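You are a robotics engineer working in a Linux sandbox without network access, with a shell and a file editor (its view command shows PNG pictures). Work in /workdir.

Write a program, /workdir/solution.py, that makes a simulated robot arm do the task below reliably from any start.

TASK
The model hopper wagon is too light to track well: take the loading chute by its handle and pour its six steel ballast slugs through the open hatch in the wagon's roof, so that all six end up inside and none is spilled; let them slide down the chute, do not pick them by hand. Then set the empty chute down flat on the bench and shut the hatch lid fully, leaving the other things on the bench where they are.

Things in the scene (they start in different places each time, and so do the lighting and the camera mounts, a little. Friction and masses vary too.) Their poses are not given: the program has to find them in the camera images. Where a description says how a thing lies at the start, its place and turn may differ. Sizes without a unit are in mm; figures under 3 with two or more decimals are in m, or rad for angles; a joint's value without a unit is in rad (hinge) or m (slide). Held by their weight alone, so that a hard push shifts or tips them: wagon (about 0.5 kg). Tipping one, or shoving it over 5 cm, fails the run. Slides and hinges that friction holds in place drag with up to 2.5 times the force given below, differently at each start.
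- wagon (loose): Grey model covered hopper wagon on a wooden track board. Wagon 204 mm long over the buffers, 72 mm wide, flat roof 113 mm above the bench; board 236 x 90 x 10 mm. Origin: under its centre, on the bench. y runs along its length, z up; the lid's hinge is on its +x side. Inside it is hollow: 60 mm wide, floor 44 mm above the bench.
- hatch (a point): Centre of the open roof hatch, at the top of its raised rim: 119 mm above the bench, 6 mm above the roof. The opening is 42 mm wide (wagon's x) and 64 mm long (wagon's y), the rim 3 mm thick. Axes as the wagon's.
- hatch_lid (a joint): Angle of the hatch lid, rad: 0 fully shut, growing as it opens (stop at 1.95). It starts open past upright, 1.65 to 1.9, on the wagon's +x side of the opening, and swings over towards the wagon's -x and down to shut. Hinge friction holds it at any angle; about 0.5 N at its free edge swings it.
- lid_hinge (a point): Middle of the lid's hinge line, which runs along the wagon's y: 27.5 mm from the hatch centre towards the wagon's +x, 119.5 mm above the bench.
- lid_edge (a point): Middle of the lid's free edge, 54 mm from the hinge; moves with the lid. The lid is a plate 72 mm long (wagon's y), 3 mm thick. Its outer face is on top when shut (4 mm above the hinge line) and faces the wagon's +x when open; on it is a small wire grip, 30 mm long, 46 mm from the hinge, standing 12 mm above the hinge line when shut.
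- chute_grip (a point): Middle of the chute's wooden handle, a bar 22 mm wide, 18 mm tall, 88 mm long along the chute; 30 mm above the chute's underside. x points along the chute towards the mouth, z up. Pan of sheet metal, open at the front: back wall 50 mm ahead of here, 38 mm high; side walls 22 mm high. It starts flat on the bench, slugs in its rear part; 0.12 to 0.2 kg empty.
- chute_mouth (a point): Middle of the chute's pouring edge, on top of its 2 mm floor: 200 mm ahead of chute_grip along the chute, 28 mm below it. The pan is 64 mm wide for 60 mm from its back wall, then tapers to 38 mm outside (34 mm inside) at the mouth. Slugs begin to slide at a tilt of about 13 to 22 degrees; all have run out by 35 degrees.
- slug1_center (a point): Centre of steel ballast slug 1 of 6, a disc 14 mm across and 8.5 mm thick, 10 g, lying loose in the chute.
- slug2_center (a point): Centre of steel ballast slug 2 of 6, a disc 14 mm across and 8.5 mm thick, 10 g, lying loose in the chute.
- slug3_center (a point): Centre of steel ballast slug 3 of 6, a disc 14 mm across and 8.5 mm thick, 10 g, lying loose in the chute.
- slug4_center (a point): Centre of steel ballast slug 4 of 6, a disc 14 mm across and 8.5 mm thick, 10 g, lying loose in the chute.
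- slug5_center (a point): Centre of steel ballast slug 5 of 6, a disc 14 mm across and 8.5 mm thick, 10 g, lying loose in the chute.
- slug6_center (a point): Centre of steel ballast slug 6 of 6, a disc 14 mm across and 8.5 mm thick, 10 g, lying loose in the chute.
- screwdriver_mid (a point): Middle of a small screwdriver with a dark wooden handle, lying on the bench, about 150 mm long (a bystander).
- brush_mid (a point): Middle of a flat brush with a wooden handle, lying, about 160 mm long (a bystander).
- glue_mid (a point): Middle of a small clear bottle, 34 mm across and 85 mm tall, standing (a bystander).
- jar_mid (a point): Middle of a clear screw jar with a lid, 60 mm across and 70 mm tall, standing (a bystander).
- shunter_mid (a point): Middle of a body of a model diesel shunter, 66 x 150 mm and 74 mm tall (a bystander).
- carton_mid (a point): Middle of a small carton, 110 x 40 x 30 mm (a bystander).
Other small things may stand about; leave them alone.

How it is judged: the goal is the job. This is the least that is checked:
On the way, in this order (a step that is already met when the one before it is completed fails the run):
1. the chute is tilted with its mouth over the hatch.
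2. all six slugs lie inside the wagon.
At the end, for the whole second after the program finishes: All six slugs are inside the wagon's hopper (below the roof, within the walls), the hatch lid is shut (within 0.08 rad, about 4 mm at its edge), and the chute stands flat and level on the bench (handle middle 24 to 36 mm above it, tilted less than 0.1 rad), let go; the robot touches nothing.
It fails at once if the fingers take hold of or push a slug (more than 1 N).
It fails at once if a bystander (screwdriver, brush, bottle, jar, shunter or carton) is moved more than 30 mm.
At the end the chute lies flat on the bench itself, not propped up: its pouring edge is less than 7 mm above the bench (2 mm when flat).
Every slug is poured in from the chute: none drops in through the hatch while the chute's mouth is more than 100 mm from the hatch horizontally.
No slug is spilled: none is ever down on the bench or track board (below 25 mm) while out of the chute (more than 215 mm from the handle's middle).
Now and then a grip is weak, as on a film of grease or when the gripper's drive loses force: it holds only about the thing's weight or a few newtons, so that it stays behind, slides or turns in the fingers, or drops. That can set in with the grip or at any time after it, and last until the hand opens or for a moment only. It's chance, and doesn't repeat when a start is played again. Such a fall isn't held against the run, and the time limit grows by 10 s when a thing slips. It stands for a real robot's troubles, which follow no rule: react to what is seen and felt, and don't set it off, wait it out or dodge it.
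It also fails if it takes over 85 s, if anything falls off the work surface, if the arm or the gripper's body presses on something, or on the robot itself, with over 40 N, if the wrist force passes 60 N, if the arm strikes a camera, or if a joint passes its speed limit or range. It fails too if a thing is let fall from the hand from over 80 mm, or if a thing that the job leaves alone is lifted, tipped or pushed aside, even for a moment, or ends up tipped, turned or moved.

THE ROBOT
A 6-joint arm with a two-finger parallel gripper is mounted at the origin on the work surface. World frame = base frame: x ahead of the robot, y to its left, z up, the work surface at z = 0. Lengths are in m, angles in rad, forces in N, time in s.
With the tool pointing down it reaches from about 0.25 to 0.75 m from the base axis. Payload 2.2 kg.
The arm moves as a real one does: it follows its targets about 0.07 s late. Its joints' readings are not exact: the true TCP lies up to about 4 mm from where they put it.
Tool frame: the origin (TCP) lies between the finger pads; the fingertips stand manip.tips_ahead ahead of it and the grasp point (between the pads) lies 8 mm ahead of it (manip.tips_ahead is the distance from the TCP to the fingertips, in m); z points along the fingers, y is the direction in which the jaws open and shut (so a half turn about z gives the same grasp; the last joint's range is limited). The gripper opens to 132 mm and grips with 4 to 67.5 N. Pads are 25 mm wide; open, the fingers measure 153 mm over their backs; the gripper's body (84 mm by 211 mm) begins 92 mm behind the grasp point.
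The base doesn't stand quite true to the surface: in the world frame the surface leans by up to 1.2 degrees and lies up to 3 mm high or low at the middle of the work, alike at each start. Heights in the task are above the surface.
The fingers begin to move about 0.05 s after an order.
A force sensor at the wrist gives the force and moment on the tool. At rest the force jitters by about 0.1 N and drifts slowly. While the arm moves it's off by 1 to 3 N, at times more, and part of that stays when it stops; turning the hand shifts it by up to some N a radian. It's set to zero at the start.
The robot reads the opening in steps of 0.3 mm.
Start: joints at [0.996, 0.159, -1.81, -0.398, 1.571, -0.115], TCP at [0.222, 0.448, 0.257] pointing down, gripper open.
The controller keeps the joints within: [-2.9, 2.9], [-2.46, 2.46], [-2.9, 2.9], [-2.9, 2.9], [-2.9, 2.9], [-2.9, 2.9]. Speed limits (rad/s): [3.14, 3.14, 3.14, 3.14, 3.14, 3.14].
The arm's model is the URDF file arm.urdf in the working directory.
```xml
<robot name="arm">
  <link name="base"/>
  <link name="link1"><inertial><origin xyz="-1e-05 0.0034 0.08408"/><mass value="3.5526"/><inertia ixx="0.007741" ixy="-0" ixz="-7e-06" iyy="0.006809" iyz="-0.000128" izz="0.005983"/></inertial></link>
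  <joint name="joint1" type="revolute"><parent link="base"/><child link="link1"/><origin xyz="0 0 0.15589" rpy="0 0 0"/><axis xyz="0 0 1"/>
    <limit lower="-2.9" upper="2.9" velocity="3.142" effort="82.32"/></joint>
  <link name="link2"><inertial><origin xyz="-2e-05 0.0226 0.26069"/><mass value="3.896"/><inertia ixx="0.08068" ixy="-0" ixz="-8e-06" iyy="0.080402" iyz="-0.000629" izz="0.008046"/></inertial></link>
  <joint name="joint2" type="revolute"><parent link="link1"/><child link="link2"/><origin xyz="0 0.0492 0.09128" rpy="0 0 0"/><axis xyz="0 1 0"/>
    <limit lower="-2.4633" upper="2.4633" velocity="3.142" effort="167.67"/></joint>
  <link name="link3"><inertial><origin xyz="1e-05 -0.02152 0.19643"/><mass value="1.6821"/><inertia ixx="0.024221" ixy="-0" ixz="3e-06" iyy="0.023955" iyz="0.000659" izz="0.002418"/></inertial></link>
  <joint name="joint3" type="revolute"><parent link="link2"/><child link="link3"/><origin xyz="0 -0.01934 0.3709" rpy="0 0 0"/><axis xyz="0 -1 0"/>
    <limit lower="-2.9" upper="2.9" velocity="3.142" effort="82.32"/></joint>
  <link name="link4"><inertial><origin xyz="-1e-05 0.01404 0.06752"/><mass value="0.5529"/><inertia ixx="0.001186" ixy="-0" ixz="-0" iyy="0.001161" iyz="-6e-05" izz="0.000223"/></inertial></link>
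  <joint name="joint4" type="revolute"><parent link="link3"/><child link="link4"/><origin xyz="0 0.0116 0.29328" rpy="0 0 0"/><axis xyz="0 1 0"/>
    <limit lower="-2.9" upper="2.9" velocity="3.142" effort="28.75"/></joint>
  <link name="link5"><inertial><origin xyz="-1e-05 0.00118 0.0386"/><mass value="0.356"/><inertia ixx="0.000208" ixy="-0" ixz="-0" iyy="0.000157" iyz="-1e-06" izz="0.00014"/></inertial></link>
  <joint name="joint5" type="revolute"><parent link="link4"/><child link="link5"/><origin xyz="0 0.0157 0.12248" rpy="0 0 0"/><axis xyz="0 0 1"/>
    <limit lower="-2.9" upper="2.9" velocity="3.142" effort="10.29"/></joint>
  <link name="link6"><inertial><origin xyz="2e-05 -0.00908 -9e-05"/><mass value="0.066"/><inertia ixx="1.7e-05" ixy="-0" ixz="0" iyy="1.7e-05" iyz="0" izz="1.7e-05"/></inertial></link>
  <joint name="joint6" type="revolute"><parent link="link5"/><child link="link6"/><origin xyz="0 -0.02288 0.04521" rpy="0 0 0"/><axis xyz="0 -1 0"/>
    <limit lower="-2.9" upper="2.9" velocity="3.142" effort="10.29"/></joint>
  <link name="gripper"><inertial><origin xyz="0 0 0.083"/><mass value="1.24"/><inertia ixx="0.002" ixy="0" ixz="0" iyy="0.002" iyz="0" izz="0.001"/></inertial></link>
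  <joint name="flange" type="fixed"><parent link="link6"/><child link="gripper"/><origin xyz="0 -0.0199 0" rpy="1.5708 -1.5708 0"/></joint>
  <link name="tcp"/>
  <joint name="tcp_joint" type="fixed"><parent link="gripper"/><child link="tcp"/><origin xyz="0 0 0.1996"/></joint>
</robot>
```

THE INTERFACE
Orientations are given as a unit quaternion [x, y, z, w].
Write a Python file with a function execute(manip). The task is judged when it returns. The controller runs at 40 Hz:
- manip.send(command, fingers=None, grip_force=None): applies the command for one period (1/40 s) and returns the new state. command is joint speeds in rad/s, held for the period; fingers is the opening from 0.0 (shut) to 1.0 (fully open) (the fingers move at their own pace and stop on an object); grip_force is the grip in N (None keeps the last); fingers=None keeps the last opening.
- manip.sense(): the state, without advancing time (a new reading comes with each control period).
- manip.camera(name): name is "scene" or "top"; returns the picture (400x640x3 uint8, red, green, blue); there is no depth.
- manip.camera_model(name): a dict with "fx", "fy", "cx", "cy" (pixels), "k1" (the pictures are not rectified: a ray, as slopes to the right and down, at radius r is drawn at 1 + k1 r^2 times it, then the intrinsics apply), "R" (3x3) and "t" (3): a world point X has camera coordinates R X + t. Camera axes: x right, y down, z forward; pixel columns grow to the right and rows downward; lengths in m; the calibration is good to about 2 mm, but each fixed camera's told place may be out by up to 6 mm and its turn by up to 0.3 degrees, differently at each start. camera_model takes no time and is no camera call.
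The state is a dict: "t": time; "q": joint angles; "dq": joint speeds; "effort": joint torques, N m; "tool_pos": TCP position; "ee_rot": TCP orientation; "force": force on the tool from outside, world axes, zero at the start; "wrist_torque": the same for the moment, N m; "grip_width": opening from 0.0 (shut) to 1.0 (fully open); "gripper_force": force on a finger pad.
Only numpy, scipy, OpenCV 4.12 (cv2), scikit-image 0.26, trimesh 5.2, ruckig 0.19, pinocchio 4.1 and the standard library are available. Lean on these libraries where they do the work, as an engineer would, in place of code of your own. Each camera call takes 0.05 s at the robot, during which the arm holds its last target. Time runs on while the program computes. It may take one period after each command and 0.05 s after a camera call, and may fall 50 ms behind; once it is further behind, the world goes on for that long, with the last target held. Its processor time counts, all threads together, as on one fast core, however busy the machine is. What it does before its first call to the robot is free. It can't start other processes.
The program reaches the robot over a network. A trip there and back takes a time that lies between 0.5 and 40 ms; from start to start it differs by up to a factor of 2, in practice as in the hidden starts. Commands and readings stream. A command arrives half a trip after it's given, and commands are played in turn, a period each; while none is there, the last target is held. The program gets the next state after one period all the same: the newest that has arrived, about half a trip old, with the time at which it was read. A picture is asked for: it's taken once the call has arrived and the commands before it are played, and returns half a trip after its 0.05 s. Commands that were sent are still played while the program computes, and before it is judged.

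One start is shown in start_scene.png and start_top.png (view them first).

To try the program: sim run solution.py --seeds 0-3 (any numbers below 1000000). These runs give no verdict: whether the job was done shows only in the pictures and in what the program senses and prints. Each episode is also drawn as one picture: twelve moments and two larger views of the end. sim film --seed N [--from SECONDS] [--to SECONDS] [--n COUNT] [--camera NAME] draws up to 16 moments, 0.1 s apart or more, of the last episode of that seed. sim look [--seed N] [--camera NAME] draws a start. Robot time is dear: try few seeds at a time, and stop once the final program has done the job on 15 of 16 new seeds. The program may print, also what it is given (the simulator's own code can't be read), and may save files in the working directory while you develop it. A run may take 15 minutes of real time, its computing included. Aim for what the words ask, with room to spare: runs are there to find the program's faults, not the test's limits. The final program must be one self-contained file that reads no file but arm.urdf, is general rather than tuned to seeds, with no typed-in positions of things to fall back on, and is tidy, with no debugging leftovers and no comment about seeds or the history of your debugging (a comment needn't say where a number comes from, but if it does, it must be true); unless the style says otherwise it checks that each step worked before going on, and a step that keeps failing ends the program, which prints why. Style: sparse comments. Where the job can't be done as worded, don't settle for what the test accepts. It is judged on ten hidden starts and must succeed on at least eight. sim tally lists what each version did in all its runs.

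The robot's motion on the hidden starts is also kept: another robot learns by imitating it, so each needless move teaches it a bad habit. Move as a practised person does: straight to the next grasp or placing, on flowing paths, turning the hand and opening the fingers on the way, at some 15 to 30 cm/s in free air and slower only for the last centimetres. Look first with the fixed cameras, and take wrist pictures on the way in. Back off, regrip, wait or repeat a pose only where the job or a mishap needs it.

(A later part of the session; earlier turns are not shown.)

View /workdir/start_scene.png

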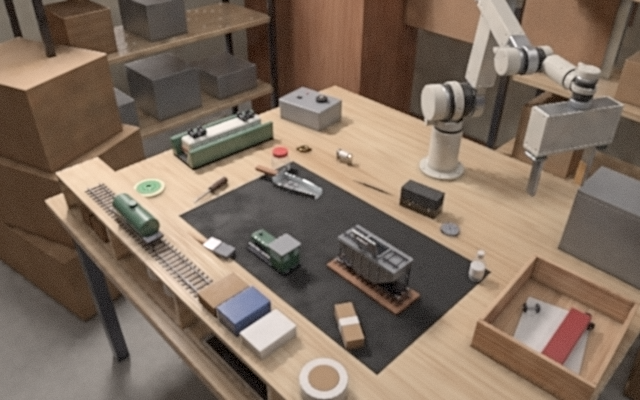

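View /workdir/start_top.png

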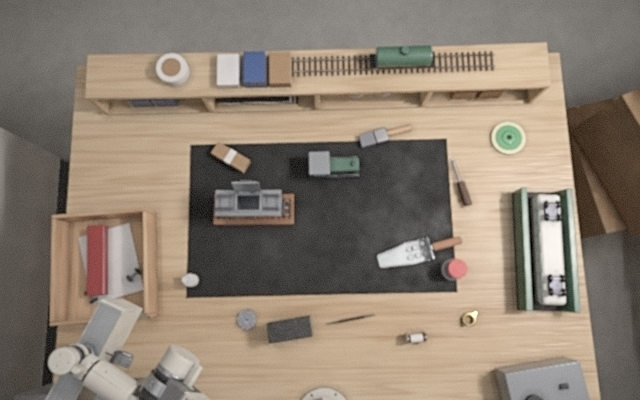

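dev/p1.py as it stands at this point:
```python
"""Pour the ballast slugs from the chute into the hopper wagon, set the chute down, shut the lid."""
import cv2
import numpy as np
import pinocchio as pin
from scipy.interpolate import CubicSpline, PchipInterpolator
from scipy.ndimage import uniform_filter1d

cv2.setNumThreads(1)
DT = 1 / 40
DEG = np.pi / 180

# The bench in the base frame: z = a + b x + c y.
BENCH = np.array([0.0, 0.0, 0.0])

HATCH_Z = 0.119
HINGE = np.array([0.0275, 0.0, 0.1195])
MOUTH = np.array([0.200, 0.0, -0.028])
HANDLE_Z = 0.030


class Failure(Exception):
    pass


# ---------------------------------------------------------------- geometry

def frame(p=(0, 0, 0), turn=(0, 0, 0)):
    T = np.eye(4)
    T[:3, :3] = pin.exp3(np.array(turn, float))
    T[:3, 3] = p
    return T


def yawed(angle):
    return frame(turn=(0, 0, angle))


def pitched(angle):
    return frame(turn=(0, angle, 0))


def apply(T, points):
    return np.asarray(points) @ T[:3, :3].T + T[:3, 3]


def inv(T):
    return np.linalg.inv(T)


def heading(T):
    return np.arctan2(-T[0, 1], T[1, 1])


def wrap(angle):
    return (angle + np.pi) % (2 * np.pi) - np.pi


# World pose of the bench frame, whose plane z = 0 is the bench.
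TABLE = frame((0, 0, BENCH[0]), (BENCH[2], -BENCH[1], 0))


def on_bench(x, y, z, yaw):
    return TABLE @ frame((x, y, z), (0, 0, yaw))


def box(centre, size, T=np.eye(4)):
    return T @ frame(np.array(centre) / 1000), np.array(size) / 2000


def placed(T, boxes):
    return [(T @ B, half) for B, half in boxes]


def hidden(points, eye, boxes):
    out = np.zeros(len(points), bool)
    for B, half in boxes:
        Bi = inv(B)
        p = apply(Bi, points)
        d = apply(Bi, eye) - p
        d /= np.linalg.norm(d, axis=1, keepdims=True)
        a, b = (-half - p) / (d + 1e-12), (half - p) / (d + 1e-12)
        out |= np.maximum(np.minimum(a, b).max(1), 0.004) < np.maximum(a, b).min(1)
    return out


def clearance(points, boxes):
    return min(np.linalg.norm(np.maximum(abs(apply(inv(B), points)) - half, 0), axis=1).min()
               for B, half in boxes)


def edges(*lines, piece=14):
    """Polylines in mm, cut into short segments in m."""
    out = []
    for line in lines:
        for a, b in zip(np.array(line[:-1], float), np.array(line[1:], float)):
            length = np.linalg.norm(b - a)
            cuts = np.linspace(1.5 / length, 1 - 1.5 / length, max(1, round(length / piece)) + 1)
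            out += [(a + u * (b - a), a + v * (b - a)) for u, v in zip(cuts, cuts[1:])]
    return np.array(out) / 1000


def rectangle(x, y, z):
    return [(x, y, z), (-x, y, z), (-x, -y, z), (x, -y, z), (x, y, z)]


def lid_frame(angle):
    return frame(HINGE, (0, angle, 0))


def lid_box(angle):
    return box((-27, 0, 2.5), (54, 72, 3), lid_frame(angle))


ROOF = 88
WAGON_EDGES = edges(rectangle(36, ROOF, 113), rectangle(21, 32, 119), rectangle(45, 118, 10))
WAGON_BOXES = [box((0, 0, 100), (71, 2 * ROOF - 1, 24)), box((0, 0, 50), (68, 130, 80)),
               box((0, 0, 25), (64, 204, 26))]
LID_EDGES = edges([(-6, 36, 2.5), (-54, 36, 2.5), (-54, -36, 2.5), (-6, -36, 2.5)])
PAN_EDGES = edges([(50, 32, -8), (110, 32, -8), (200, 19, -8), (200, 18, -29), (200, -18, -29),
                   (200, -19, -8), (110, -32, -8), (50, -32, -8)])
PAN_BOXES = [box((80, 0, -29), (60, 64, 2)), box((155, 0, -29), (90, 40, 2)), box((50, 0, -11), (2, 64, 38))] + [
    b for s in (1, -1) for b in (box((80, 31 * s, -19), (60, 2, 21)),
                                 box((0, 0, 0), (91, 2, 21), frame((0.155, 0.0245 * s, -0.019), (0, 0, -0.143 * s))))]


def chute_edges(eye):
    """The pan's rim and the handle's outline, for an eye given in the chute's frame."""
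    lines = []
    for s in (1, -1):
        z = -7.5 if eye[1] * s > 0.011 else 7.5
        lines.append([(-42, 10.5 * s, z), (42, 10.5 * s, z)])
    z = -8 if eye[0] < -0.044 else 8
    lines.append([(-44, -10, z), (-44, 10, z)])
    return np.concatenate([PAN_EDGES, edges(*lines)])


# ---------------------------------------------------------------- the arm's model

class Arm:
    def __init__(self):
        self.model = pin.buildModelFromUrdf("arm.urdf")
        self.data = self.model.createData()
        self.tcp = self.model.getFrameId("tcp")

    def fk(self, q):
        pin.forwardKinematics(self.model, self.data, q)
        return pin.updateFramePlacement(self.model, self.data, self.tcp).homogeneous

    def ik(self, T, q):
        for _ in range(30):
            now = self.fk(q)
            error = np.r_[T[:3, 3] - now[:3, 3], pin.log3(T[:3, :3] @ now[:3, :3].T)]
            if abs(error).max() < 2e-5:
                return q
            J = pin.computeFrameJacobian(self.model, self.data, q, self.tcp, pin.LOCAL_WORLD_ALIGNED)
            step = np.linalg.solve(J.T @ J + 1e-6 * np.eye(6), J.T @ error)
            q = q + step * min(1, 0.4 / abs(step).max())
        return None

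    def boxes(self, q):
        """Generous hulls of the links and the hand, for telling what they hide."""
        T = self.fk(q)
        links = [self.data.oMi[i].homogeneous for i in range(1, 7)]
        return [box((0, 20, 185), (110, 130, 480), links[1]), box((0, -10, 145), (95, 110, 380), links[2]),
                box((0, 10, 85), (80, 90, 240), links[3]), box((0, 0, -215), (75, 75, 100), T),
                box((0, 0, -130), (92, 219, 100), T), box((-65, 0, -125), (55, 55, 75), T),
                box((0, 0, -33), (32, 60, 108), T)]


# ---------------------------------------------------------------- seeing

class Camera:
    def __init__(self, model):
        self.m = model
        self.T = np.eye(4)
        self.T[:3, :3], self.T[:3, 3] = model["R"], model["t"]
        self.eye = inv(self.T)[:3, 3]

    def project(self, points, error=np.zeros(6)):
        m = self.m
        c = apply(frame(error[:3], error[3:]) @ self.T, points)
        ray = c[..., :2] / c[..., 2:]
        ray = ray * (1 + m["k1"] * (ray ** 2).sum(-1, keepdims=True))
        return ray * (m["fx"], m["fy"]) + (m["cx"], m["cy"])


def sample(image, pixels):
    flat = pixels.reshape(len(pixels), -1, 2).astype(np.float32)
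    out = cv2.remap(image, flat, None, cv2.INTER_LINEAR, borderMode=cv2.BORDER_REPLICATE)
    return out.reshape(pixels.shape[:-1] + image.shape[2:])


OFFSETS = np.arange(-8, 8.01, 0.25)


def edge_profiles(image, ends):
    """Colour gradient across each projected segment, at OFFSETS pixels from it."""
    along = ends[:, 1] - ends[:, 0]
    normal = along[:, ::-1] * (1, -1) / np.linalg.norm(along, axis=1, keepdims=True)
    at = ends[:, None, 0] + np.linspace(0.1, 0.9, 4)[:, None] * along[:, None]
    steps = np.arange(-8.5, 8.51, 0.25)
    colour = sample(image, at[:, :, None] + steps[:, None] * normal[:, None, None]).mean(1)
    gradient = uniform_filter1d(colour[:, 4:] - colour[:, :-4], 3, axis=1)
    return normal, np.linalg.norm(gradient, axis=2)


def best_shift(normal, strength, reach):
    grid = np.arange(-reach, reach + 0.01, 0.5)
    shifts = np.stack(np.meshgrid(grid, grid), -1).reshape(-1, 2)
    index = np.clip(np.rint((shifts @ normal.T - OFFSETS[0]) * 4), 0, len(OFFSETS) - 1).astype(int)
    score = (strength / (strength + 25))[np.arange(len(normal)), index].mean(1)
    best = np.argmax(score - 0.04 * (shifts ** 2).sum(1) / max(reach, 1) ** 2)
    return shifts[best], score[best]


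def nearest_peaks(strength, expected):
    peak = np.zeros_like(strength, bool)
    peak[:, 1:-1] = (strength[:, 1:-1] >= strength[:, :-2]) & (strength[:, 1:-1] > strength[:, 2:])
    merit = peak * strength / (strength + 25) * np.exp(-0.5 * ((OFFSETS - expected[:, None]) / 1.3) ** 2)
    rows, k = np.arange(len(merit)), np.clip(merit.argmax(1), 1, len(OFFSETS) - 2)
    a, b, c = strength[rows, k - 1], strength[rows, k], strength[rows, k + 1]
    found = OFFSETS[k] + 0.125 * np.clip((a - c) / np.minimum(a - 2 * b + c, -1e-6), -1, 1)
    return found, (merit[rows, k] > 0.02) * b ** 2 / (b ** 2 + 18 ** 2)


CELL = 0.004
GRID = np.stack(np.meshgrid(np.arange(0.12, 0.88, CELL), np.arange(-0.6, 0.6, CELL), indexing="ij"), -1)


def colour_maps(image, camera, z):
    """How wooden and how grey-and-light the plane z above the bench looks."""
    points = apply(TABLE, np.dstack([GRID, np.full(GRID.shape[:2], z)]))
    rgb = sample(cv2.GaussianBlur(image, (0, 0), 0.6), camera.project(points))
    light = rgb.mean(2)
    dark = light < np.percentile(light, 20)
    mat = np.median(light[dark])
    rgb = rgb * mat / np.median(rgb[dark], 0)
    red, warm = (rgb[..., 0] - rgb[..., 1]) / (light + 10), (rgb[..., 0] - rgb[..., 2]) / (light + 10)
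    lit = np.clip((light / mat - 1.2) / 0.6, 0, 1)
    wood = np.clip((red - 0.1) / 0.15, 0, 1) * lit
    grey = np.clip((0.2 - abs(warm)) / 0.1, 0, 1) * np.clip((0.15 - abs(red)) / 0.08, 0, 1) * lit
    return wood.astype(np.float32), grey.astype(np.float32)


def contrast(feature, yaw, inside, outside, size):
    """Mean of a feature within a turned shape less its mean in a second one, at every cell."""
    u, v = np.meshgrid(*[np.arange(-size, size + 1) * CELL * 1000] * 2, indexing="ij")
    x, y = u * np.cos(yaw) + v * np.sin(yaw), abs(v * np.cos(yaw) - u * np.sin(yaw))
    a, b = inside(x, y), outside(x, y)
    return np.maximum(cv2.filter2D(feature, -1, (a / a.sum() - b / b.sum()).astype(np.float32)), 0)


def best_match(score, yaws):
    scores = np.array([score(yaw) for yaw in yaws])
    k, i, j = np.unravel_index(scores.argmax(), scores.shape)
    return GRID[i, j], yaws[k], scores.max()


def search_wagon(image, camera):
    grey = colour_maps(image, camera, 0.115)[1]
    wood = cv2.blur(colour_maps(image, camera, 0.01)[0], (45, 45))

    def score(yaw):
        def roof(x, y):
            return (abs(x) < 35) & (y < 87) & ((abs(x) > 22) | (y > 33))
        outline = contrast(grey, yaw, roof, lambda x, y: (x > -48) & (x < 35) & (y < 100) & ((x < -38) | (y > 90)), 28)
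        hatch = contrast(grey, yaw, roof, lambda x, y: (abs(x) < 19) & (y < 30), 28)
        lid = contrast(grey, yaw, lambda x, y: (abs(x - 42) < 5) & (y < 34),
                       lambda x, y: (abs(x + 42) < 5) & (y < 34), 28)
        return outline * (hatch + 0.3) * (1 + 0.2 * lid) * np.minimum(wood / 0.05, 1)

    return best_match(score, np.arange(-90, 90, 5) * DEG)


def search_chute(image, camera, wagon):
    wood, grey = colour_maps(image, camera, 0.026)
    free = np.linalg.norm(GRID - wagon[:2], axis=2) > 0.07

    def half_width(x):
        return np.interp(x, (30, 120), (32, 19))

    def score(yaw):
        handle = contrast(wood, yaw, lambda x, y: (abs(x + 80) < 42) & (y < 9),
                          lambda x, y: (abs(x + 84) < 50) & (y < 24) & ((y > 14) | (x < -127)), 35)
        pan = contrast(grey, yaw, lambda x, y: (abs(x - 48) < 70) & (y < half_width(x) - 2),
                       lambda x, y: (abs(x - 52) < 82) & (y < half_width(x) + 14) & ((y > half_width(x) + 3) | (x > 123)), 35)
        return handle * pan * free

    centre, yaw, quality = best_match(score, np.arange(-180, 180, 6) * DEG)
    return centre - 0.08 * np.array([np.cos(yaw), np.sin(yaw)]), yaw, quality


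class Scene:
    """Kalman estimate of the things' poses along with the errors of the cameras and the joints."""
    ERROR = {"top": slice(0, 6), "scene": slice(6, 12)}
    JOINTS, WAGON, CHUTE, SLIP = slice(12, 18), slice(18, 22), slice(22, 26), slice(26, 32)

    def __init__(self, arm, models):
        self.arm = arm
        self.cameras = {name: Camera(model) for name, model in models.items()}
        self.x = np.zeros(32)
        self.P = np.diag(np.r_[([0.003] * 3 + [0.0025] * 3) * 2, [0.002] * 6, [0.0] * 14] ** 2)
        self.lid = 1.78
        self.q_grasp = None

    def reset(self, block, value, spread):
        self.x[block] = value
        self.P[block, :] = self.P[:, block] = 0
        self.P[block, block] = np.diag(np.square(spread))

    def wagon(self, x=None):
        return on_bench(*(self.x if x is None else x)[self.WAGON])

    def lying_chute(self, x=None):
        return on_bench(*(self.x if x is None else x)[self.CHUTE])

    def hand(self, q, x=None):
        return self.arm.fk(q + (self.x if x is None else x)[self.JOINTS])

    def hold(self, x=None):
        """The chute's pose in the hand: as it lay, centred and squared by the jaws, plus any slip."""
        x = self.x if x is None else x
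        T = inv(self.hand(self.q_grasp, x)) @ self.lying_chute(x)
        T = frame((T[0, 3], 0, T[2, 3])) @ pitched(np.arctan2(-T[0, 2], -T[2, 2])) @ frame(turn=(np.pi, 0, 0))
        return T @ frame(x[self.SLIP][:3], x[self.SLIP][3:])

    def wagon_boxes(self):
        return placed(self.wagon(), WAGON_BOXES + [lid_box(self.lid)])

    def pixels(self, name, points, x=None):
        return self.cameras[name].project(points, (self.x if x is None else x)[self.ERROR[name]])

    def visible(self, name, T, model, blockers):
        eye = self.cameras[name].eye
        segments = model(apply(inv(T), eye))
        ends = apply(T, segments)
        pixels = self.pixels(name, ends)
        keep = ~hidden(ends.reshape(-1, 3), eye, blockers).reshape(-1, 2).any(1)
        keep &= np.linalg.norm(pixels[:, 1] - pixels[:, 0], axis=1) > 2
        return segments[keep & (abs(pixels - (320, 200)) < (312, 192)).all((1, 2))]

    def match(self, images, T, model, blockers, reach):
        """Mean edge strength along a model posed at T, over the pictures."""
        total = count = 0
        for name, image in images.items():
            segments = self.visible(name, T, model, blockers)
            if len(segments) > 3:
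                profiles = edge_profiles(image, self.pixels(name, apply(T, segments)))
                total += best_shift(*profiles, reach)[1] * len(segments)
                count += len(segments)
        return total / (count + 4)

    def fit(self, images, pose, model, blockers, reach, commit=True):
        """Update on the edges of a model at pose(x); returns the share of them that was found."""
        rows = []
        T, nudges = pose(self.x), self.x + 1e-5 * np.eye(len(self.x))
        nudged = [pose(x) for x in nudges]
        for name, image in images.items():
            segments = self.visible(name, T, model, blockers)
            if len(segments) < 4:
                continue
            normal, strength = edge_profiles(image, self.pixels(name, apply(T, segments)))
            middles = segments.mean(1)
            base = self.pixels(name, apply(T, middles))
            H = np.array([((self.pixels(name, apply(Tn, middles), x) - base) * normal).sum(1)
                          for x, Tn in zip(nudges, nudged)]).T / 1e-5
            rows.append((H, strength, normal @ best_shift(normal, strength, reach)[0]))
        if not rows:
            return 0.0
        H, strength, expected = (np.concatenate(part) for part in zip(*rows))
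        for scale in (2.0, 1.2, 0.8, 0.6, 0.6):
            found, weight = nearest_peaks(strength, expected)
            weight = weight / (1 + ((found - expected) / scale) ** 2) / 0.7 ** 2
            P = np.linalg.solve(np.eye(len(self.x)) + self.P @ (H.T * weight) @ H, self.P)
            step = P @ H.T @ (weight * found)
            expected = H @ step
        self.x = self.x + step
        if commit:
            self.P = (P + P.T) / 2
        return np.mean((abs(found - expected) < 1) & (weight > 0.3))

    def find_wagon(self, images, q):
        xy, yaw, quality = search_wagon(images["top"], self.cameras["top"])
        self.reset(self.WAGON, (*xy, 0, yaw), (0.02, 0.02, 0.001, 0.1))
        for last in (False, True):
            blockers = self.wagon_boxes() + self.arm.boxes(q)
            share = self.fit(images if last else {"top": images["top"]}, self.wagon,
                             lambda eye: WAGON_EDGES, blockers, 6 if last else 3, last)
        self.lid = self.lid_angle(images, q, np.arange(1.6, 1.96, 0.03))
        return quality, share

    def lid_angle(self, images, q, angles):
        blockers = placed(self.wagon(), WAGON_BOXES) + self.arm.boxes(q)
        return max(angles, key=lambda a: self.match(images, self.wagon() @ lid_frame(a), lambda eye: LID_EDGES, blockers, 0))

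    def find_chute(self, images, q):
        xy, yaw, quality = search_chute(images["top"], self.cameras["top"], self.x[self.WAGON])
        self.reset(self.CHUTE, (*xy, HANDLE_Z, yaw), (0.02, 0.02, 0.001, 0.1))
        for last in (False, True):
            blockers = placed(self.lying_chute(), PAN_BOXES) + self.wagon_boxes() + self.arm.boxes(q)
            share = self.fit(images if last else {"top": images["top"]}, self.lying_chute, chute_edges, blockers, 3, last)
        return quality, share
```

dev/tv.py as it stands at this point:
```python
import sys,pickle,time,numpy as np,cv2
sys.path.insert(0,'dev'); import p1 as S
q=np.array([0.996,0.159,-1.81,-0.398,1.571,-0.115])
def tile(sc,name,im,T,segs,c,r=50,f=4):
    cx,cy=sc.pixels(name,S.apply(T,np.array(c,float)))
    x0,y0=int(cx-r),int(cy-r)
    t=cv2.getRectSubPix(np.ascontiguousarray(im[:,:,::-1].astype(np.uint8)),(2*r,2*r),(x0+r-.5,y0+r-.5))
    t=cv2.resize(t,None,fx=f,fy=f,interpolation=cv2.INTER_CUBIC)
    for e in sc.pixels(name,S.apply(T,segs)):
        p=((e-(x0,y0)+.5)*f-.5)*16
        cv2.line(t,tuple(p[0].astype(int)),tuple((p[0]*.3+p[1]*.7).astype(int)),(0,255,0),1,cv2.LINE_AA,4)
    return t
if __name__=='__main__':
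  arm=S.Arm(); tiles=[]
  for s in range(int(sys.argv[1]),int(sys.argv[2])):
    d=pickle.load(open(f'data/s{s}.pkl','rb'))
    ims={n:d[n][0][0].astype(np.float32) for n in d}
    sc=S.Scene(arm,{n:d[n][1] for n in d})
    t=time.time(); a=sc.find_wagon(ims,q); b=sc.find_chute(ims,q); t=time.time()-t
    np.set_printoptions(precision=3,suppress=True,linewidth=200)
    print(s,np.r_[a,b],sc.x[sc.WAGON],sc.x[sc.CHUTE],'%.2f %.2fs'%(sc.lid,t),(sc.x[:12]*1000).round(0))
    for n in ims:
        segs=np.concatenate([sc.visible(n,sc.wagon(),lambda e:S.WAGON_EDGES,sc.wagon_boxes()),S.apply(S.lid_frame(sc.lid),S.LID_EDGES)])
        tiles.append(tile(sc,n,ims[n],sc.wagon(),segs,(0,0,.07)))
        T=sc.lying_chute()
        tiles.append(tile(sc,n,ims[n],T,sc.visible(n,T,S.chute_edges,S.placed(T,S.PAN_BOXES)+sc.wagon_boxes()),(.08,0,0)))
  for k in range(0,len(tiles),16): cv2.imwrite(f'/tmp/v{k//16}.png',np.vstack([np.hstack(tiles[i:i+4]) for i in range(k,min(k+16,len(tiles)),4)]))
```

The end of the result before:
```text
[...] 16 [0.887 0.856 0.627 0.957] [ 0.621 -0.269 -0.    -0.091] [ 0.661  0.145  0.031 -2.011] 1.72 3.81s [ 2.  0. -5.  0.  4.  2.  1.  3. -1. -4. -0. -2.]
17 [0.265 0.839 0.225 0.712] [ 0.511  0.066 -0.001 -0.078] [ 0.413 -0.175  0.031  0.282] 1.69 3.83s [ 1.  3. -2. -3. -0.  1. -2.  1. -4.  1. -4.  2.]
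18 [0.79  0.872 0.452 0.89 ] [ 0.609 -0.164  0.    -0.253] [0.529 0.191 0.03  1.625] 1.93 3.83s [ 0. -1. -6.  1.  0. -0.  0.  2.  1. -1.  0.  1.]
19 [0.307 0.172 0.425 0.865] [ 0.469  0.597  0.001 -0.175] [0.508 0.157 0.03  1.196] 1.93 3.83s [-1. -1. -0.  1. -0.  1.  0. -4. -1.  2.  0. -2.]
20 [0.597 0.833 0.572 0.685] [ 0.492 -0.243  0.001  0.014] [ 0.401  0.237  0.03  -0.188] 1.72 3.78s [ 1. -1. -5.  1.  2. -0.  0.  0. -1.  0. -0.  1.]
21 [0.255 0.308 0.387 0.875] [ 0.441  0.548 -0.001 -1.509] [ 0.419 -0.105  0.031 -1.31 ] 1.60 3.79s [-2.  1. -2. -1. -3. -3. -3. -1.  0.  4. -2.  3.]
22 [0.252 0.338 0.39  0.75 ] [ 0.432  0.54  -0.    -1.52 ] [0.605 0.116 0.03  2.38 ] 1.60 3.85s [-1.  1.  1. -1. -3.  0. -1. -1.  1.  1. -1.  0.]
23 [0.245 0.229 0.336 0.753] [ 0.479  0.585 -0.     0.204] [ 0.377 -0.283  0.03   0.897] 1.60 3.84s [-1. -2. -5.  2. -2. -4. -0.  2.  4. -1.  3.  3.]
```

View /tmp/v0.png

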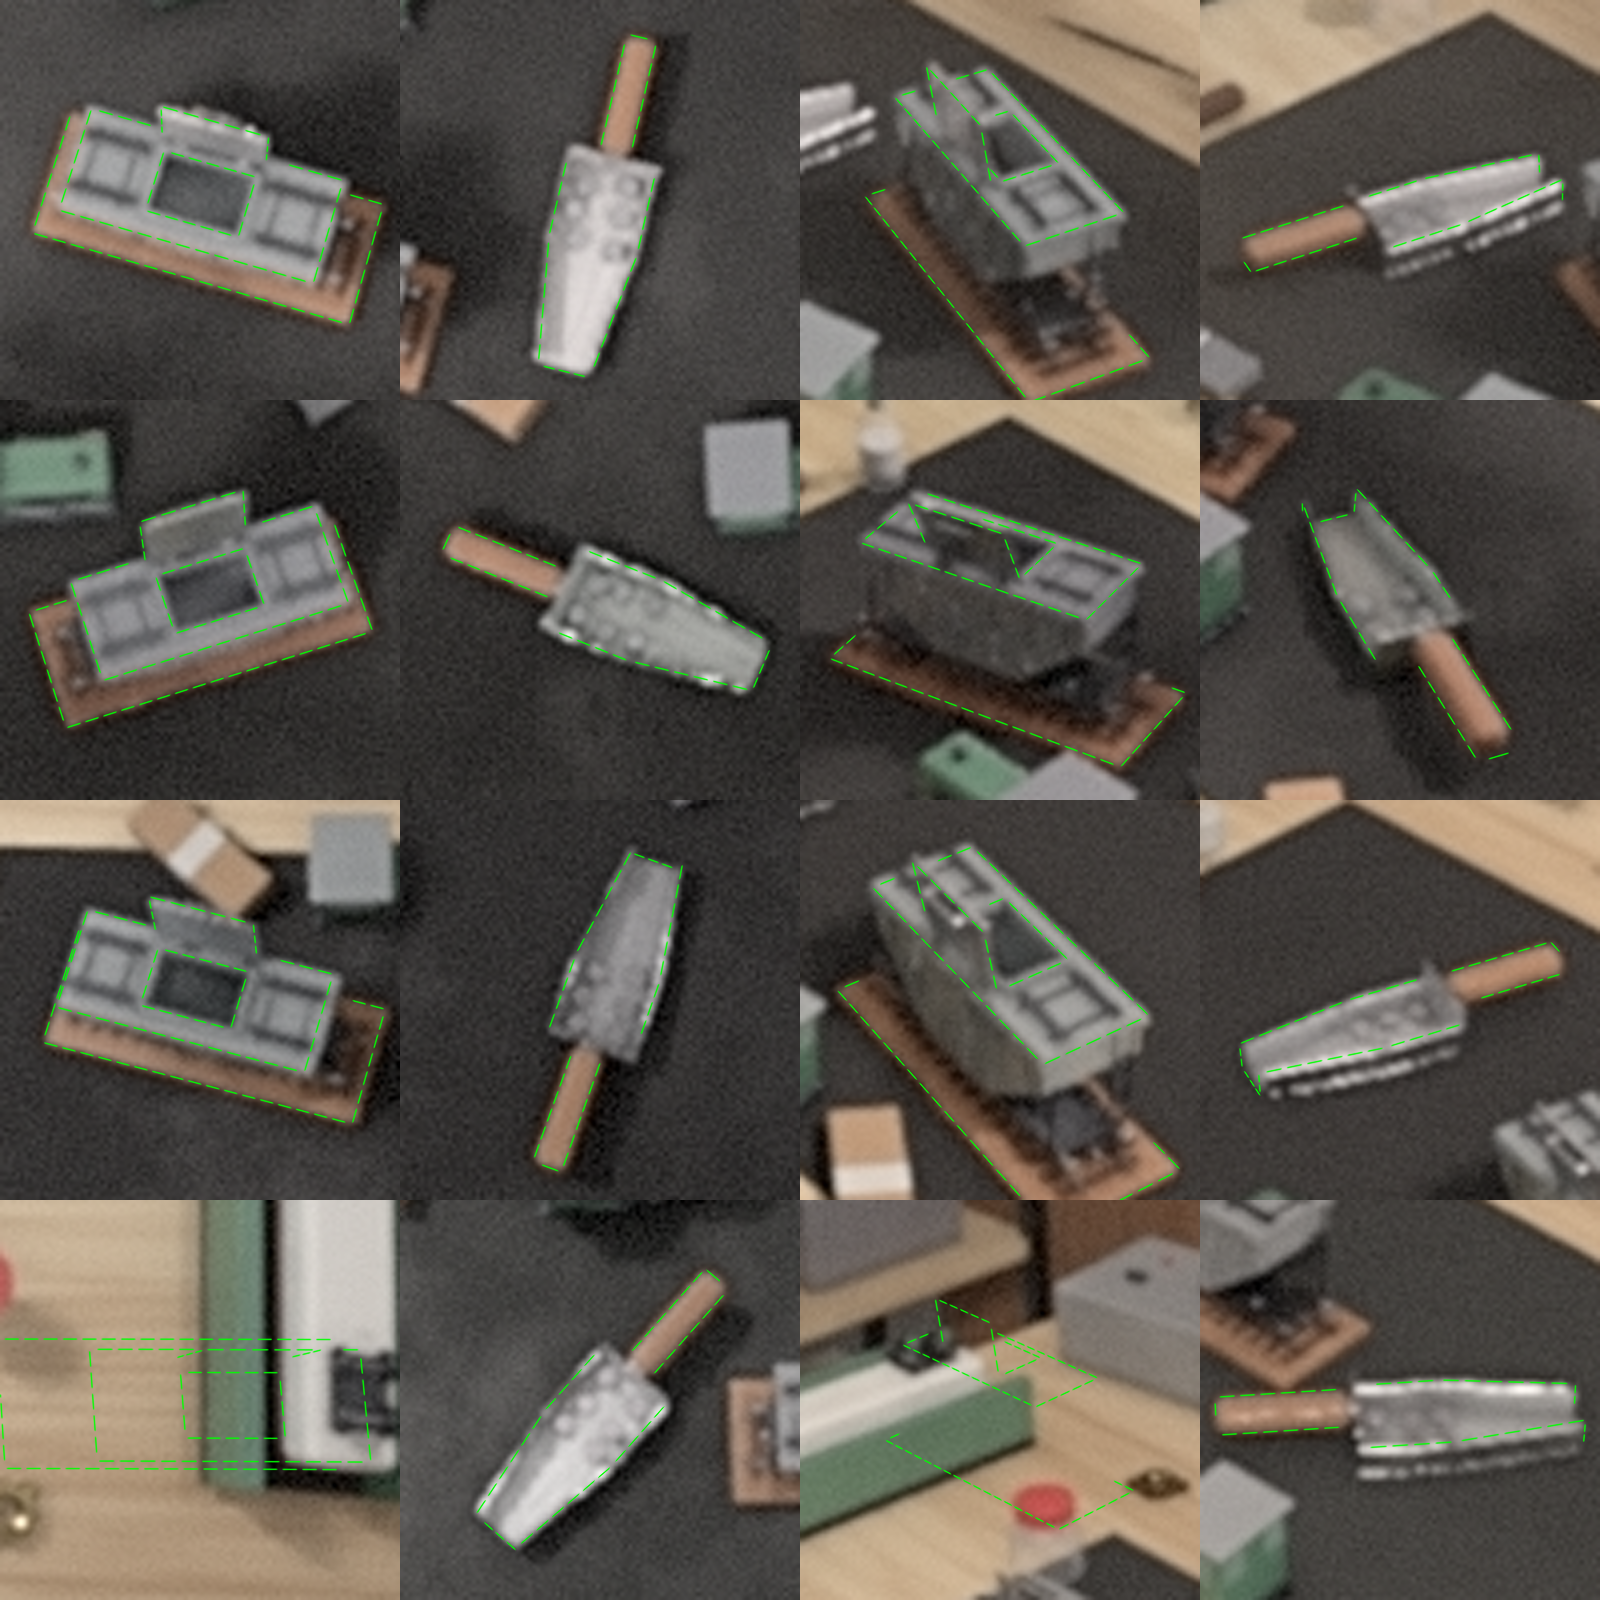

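```bash
cd /workdir; cat > /tmp/t.py <<'E'
import sys,pickle,numpy as np,cv2
sys.path.insert(0,'dev'); import p1 as S
o=[]
for s in (3,7,13,14,15,17,19,22):
    d=pickle.load(open(f'data/s{s}.pkl','rb')); im=d['top'][0][0].astype(np.float32); c=S.Camera(d['top'][1])
    w,g=S.colour_maps(im,c,0.03)
    rgb=S.sample(im,c.project(np.dstack([S.GRID,np.full(S.GRID.shape[:2],.03)])))
    l=rgb.mean(2); print(s,np.median(rgb[l<np.percentile(l,20)],0),np.median(rgb[l>np.percentile(l,50)],0))
    o.append(np.vstack([rgb[...,::-1],np.dstack([g,g,np.maximum(w,g)])*255]))
cv2.imwrite('/tmp/z.png',cv2.resize(np.vstack([np.hstack(o[:4]),np.hstack(o[4:])]),None,fx=1.5,fy=1.5))
for s,(u,v) in {3:(130+232,100+108),14:(130+250,100+103),15:(130+97,100+137),19:(130+200,100+155)}.items():
    d=pickle.load(open(f'data/s{s}.pkl','rb')); im=d['top'][0][0]; print(im[v-2:v+3,u-2:u+3].mean((0,1)))
E
python /tmp/t.py
```

View /tmp/z.png

```text
3 [61.01172 59.75    57.92871] [194.93799 172.20508 145.4375 ]
7 [65.243164 62.47461  61.953125] [211.25    183.40625 158.97803]
13 [61.708984 58.00244  55.5     ] [190.3833  166.47656 144.5957 ]
14 [58.90576  56.5625   55.664062] [182.90625 163.8789  141.39062]
15 [77.27734  73.08203  69.703125] [204.7832  181.81982 156.21094]
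17 [65.95117 63.0625  60.52539] [188.35938 169.05469 145.67578]
19 [57.696777 54.565918 52.426758] [183.87842 166.      140.5039 ]
22 [61.8125   59.115234 58.40625 ] [199.10693 177.79297 152.12207]
[136.24 135.4  136.08]
[121.08 120.72 121.68]
[107.6  108.   106.92]
[ 99.76 100.72 100.36]
[ WARN:0@1.139] global loadsave.cpp:1063 imwrite_ Unsupported depth image for selected encoder is fallbacked to CV_8U.
```

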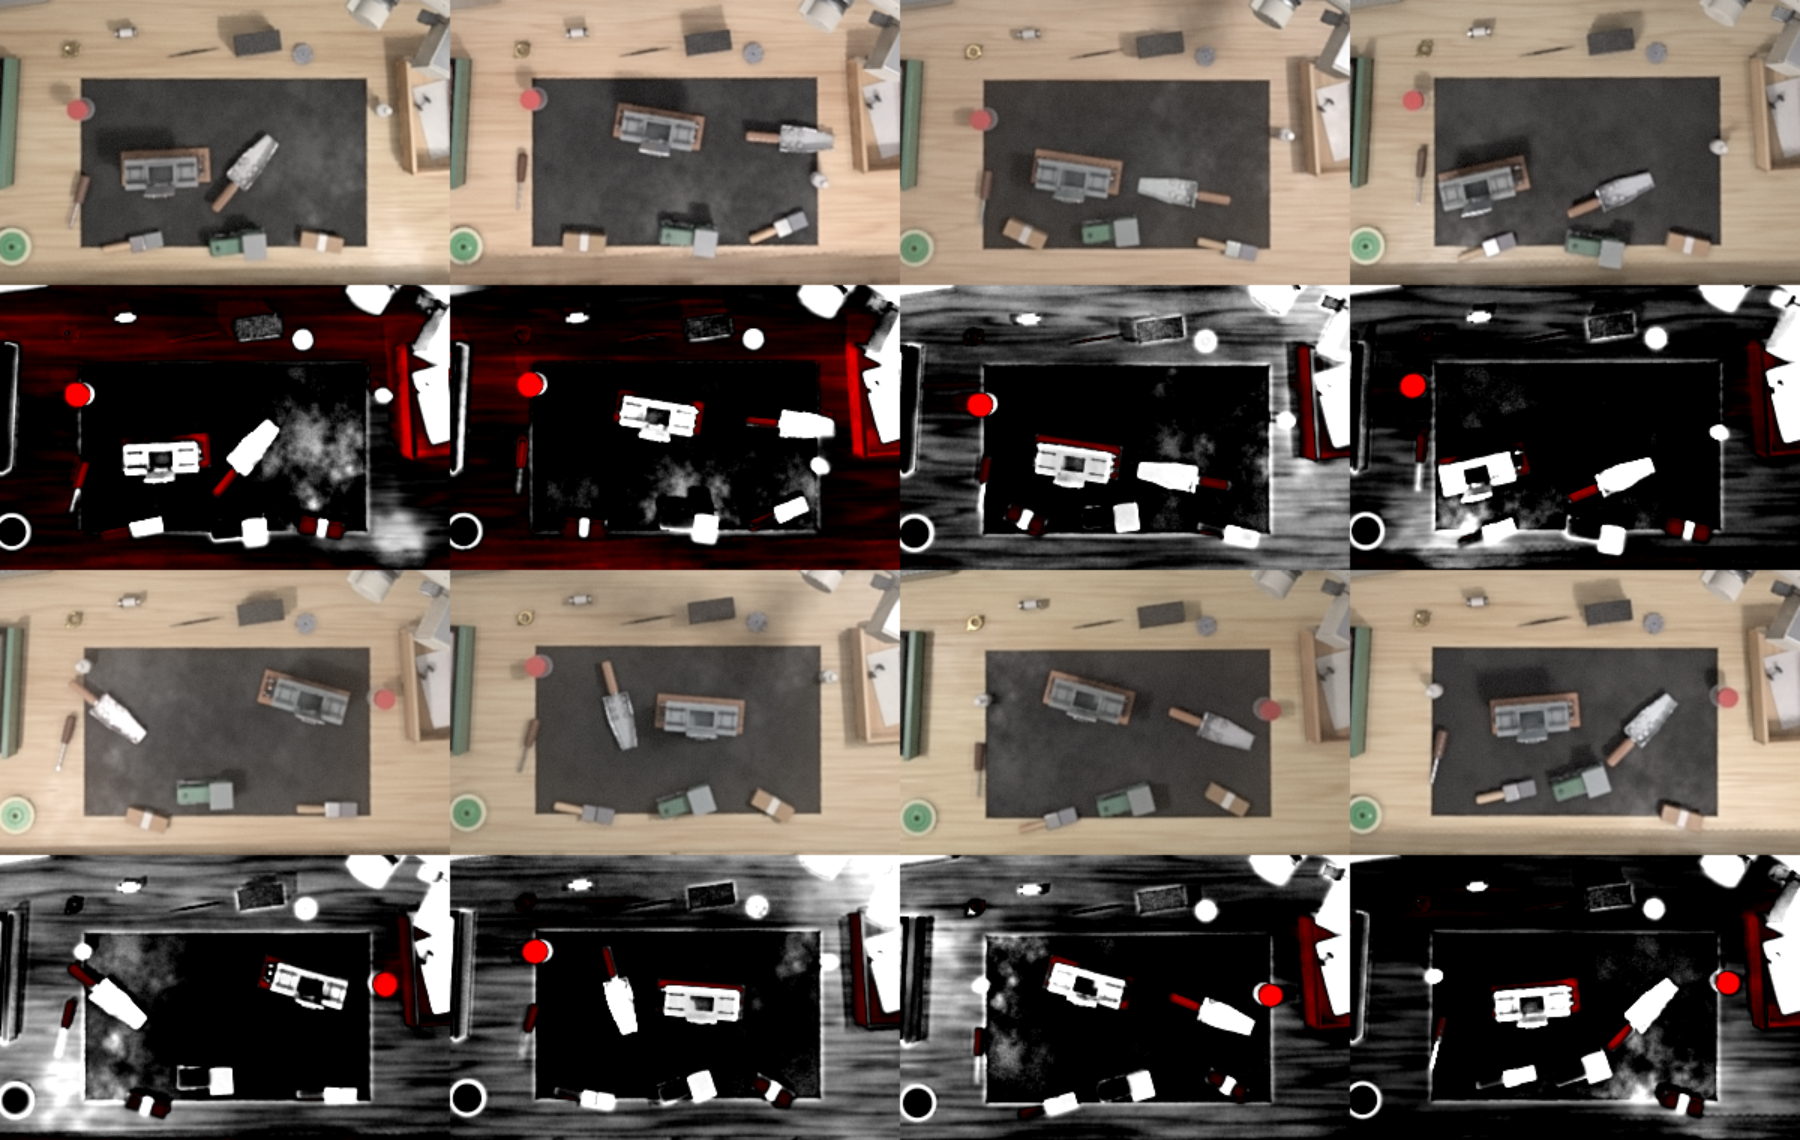

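```bash
cd /workdir; python - <<'E'
s=open('dev/p1.py').read()
a=s.index('CELL = 0.004'); b=s.index('class Scene:')
s=s[:a]+'''CELL = 0.006
GRID = np.stack(np.meshgrid(0.08 + CELL * np.arange(144), CELL * np.arange(-108, 108), indexing="ij"), -1)


def colour_maps(image, camera, z):
    """How red-brown and how light grey the plane z above the bench looks, against the mat and the bench."""
    points = apply(TABLE, np.dstack([GRID, np.full(GRID.shape[:2], z)]))
    rgb = sample(cv2.GaussianBlur(image, (0, 0), 0.8), camera.project(points))
    light = rgb.mean(2)
    dark, bright = light < np.percentile(light, 15), light > np.median(light)
    mat = np.median(light[dark])
    rgb = rgb * mat / np.median(rgb[dark], 0)
    red, warm = (rgb[..., 0] - rgb[..., 1]) / (light + 10), (rgb[..., 0] - rgb[..., 2]) / (light + 10)
    lit = np.clip((light / mat - 1.1) / 0.6, 0, 1)
    wood = np.clip((red - np.median(red[bright]) - 0.015) / 0.07, 0, 1) * lit
    grey = np.clip(2 - warm / np.median(warm[bright]) / 0.35, 0, 1) * np.clip((red + 0.12) / 0.06, 0, 1) * lit
    return wood, grey


class Template:
    """Mean of a map within a shape less its mean within a second one, for every cell and turn."""

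    def __init__(self, yaws, inside, outside):
        u, v = np.meshgrid(*[np.fft.fftfreq(n, 1 / n) * CELL * 1000 for n in GRID.shape[:2]], indexing="ij")
        self.spectra = []
        for yaw in yaws:
            x, y = u * np.cos(yaw) + v * np.sin(yaw), abs(v * np.cos(yaw) - u * np.sin(yaw))
            a, b = inside(x, y), outside(x, y)
            self.spectra.append(cv2.dft((a / a.sum() - b / b.sum()).astype(np.float32)))

    def __call__(self, feature):
        spectrum = cv2.dft(feature.astype(np.float32))
        return np.maximum([cv2.idft(cv2.mulSpectrums(spectrum, s, 0, conjB=True), flags=cv2.DFT_SCALE)
                           for s in self.spectra], 0)


def candidates(scores, yaws):
    """The best few well separated matches, as (x, y, yaw)."""
    best, floor, out = scores.max(0), 0.4 * scores.max(), []
    while len(out) < 3 and best.max() > floor:
        i, j = np.unravel_index(best.argmax(), best.shape)
        out.append((*GRID[i, j], yaws[scores[:, i, j].argmax()]))
        best[np.linalg.norm(GRID - GRID[i, j], axis=2) < 0.04] = 0
    return out


class Finder:
    """Coarse search of the top picture."""
    WAGON_YAWS, CHUTE_YAWS = np.arange(-60, 61, 6) * DEG, np.arange(-180, 180, 6) * DEG

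    def __init__(self):
        def roof(x, y):
            return (abs(x) < 35) & (y < 87) & ((abs(x) > 22) | (y > 33))

        def beside_pan(x, y):
            return y - np.interp(x, (30, 120), (32, 19))

        self.roof = Template(self.WAGON_YAWS, roof,
                             lambda x, y: (abs(x) < 52) & (y < 104) & ((x < -39) | (y > 91) | (x > 39) & (y > 45)))
        self.hatch = Template(self.WAGON_YAWS, roof, lambda x, y: (abs(x) < 19) & (y < 30))
        self.handle = Template(self.CHUTE_YAWS, lambda x, y: (abs(x + 80) < 42) & (y < 9),
                               lambda x, y: (abs(x + 86) < 52) & (y < 26) & ((y > 14) | (x < -127)))
        self.pan = Template(self.CHUTE_YAWS, lambda x, y: (abs(x - 48) < 70) & (beside_pan(x, y) < -2),
                            lambda x, y: (abs(x - 52) < 82) & (beside_pan(x, y) < 16) & ((beside_pan(x, y) > 3) | (x > 123)))

    def wagon(self, image, camera):
        grey = colour_maps(image, camera, 0.115)[1]
        return candidates(self.roof(grey) * (self.hatch(grey) + 0.3), self.WAGON_YAWS)

    def chute(self, image, camera):
        wood, grey = colour_maps(image, camera, 0.026)
        found = candidates((self.handle(wood) + 0.05) * self.pan(grey), self.CHUTE_YAWS)
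        return [(x - 0.08 * np.cos(yaw), y - 0.08 * np.sin(yaw), yaw) for x, y, yaw in found]


'''+s[b:]
a=s.index('    def find_wagon'); 
s=s[:a]+'''    def locate(self, images, block, z, guesses, pose, model, blockers):
        """Fit a model from each guess and keep the best fit; returns the share of its edges found."""
        start, fits = (self.x, self.P), []
        for x, y, yaw in guesses:
            self.x, self.P = start[0].copy(), start[1].copy()
            self.reset(block, (x, y, z, yaw), (0.02, 0.02, 0.001, 0.1))
            self.fit({"top": images["top"]}, pose, model, blockers(), 3, commit=False)
            fits.append((self.fit(images, pose, model, blockers(), 5), self.x, self.P))
        share, self.x, self.P = max(fits, key=lambda fit: fit[0], default=(0.0, *start))
        return share

    def find_wagon(self, images, q):
        share = self.locate(images, self.WAGON, 0, self.finder.wagon(images["top"], self.cameras["top"]), self.wagon,
                            lambda eye: WAGON_EDGES, lambda: self.wagon_boxes() + self.arm.boxes(q))
        self.lid = self.lid_angle(images, q, np.arange(1.65, 1.91, 0.05))
        return share

    def lid_angle(self, images, q, angles):
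        blockers = placed(self.wagon(), WAGON_BOXES) + self.arm.boxes(q)
        return max(angles, key=lambda a: self.match(images, self.wagon() @ lid_frame(a), lambda eye: LID_EDGES, blockers, 0))

    def find_chute(self, images, q):
        return self.locate(images, self.CHUTE, HANDLE_Z, self.finder.chute(images["top"], self.cameras["top"]),
                           self.lying_chute, chute_edges,
                           lambda: placed(self.lying_chute(), PAN_BOXES) + self.wagon_boxes() + self.arm.boxes(q))
'''
s=s.replace('''def __init__(self, arm, models):
        self.arm = arm''','''def __init__(self, arm, finder, models):
        self.arm, self.finder = arm, finder''')
s=s.replace('''    gradient = uniform_filter1d(colour[:, 4:] - colour[:, :-4], 3, axis=1)
''','''    gradient = uniform_filter1d(colour[:, 4:] - colour[:, :-4], 3, axis=1)
''')
open('dev/p1.py','w').write(s)
t=open('dev/tv.py').read().replace("S.Scene(arm,","S.Scene(arm,F,").replace("arm=S.Arm();","arm=S.Arm(); F=S.Finder();")
open('dev/tv.py','w').write(t)
E
OMP_NUM_THREADS=1 python dev/tv.py 0 24
cat > /tmp/t.py <<'E'
# residual bias per model edge, for two gammas
import sys,pickle,numpy as np,cv2
sys.path.insert(0,'dev'); import p1 as S
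from tv import q
arm=S.Arm();F=S.Finder()
np.set_printoptions(precision=4,suppress=True,linewidth=200)
for g in (1,2.2):
  X=[];Z=[]
  for s in range(24):
    d=pickle.load(open(f'data/s{s}.pkl','rb'))
    ims={n:(255*(d[n][0][0]/255)**g*(1.5 if g>1 else 1)).astype(np.float32) for n in d}
    raw={n:d[n][0][0].astype(np.float32) for n in d}
    sc=S.Scene(arm,F,{n:d[n][1] for n in d}); sc.find_wagon(raw,q); sc.find_chute(raw,q); x=sc.x.copy()
    sc=S.Scene(arm,F,{n:d[n][1] for n in d})
    sc.reset(sc.WAGON,x[sc.WAGON],(.02,.02,.02,.1)); sc.reset(sc.CHUTE,x[sc.CHUTE],(.02,.02,.02,.1))
    sc.fit(ims,sc.wagon,lambda e:S.WAGON_EDGES,sc.wagon_boxes(),5)
    sc.fit(ims,sc.lying_chute,S.chute_edges,S.placed(sc.lying_chute(),S.PAN_BOXES)+sc.wagon_boxes(),5)
    X.append(sc.x[:12]); Z.append(np.r_[sc.wagon()[:3,3],0]); Z.append(np.r_[S.apply(sc.lying_chute(),[.08,0,-.03]),1])
  Z=np.array(Z); print(g,np.mean(X,0)*1000,np.std(X,0)*1000)
  A=np.c_[np.ones(len(Z)),Z[:,0]-.55,Z[:,1],Z[:,3]]; c=np.linalg.lstsq(A,Z[:,2],rcond=None)[0]; print(c,np.std(A@c-Z[:,2]),np.sqrt(np.diag(np.linalg.inv(A.T@A)))*np.std(A@c-Z[:,2]))
E
OMP_NUM_THREADS=1 python /tmp/t.py
```

```text
0 [0.849 0.917] [ 0.531  0.054 -0.    -0.289] [ 0.664 -0.2    0.031  2.89 ] 1.75 0.38s [ 2. -2. -3.  1.  0.  0.  2. -3. -4.  4.  1.  1.]
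1 [0.754 0.847] [ 0.581 -0.1    0.     0.267] [ 0.638  0.26   0.03  -1.994] 1.90 0.17s [-0.  2. -4. -2.  1. -0. -3. -0. -3.  0. -3.  0.]
2 [0.834 0.784] [ 0.65   0.216  0.001 -0.243] [ 0.458 -0.072  0.03  -0.336] 1.85 0.15s [ 2. -1. -4.  2.  2. -0.  2. -1. -2. -1.  2.  1.]
3 [0.845 0.847] [ 0.567 -0.161  0.001  0.049] [0.639 0.003 0.03  2.449] 1.90 0.17s [-1.  0. -5. -1.  1.  0. -2. -1. -1.  0. -2. -0.]
4 [0.897 0.746] [ 0.578  0.074 -0.    -0.255] [ 0.628 -0.085  0.031 -1.854] 1.90 0.20s [ 1.  0. -4. -0.  0.  0.  0. -0. -2.  1. -1.  1.]
5 [0.801 0.958] [ 0.603 -0.261 -0.    -0.128] [ 0.564  0.332  0.031 -1.167] 1.90 0.15s [-1. -0. -4. -1.  0.  2. -1. -2. -1.  1. -2. -2.]
6 [0.779 0.743] [ 0.565  0.243 -0.    -0.07 ] [ 0.674 -0.143  0.031  1.719] 1.75 0.19s [ 1.  1. -5. -1.  0. -1. -0.  1. -2.  0. -1.  3.]
7 [0.785 0.781] [ 0.456 -0.043 -0.001 -0.161] [0.481 0.234 0.031 1.498] 1.80 0.14s [ 1. -1. -4.  0.  1.  2.  1. -1. -1. -0.  0. -2.]
8 [0.822 0.718] [0.587 0.242 0.    0.169] [ 0.422 -0.065  0.03  -1.224] 1.80 0.18s [ 2.  1. -4. -2. -0. -1. -0. -0. -3. -0.  1.  1.]
9 [0.81  0.882] [ 0.546 -0.224  0.     0.164] [ 0.577  0.256  0.03  -2.557] 1.70 0.16s [ 2. -1. -1.  0.  1.  1.  2. -2. -3.  1.  1. -1.]
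10 [0.869 0.96 ] [ 0.625  0.146  0.    -0.212] [ 0.462 -0.313  0.03   1.339] 1.85 0.16s [ 2.  1. -2.  0.  1. -0.  1.  1. -2. -1.  1.  1.]
11 [0.875 0.827] [ 0.455  0.075  0.    -0.278] [ 0.581 -0.317  0.03   1.458] 1.70 0.13s [ 0.  0. -4. -3. -1. -1. -1.  0. -1.  0. -1.  2.]
12 [0.89  0.778] [ 0.612 -0.114 -0.    -0.193] [0.539 0.117 0.031 2.203] 1.75 0.15s [ 0.  1. -5.  1.  1.  0. -1.  1. -1.  0. -1. -0.]
13 [0.89  0.932] [ 0.574 -0.133  0.    -0.145] [ 0.64   0.232  0.031 -1.735] 1.80 0.17s [-1. -1. -4.  3. -0.  1. -0. -3. -1.  2. -1. -1.]
14 [0.853 0.867] [ 0.603 -0.249 -0.001  0.222] [0.67  0.02  0.032 1.961] 1.80 0.13s [-1. -1. -8.  1.  0.  1. -1.  2.  2. -2. -2. -1.]
15 [0.799 0.867] [ 0.459  0.209 -0.    -0.271] [ 0.442 -0.38   0.031  0.899] 1.75 0.15s [-1. -1. -7.  0. -1. -3. -1.  3.  2. -2.  1.  2.]
16 [0.842 0.971] [ 0.621 -0.269 -0.    -0.092] [ 0.661  0.145  0.031 -2.011] 1.70 0.12s [ 2.  0. -5.  0.  4.  2.  1.  3. -1. -3. -0. -2.]
17 [0.839 0.712] [ 0.511  0.066 -0.001 -0.078] [ 0.413 -0.175  0.031  0.282] 1.70 0.17s [ 1.  3. -2. -3. -0.  1. -2.  1. -4.  1. -4.  2.]
18 [0.885 0.877] [ 0.611 -0.161  0.    -0.253] [0.53  0.196 0.03  1.627] 1.90 0.15s [ 1.  0. -4. -0.  2. -0.  0.  1. -1. -1. -0.  1.]
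19 [0.91  0.905] [ 0.457 -0.1   -0.    -0.258] [0.506 0.156 0.031 1.194] 1.70 0.10s [-1. -1. -4.  1. -0.  1. -0. -1.  0.  1.  0. -2.]
20 [0.826 0.699] [ 0.492 -0.244  0.     0.014] [ 0.401  0.237  0.03  -0.189] 1.70 0.14s [ 1. -1. -5.  1.  2. -0.  1.  0. -1.  0.  0.  1.]
21 [0.804 0.833] [ 0.608  0.255  0.002 -0.245] [ 0.417 -0.099  0.03  -1.313] 1.65 0.17s [ 0. -1. -7.  1. -1.  1. -1. -4. -4.  2. -1. -0.]
22 [0.783 0.819] [ 0.501 -0.109  0.     0.085] [0.596 0.125 0.03  2.372] 1.90 0.14s [-0. -1. -7.  0.  0.  0.  0. -1. -0.  0. -0. -0.]
23 [0.848 0.753] [ 0.557  0.117  0.001 -0.232] [ 0.38  -0.278  0.03   0.898] 1.75 0.14s [ 1. -1. -5.  1. -0. -2.  1. -1. -1. -1.  3.  0.]
1 [ 1.4083  1.4526 -1.6841 -1.2297  1.3652 -0.2436 -0.2428  2.141  -1.3442 -2.063  -0.2228  0.372 ] [1.0502 1.228  0.95   1.2049 0.9906 0.807  1.1923 0.7932 1.3356 0.9106 1.3263 0.7099]
[0.009  0.007  0.0013 0.0023] 0.004552874397203811 [0.0009 0.0105 0.0036 0.0013]
2.2 [ 0.7509  0.5505 -0.2312  0.1891  0.7671 -0.2045  0.1217  0.5573 -0.7701 -0.5124 -0.0811  0.6073] [1.0863 1.0562 1.149  1.1015 1.1742 0.6721 1.217  0.92   1.2477 1.0085 1.2045 0.66  ]
[0.0025 0.0005 0.0012 0.0011] 0.004010353994419733 [0.0008 0.0092 0.0031 0.0012]
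```

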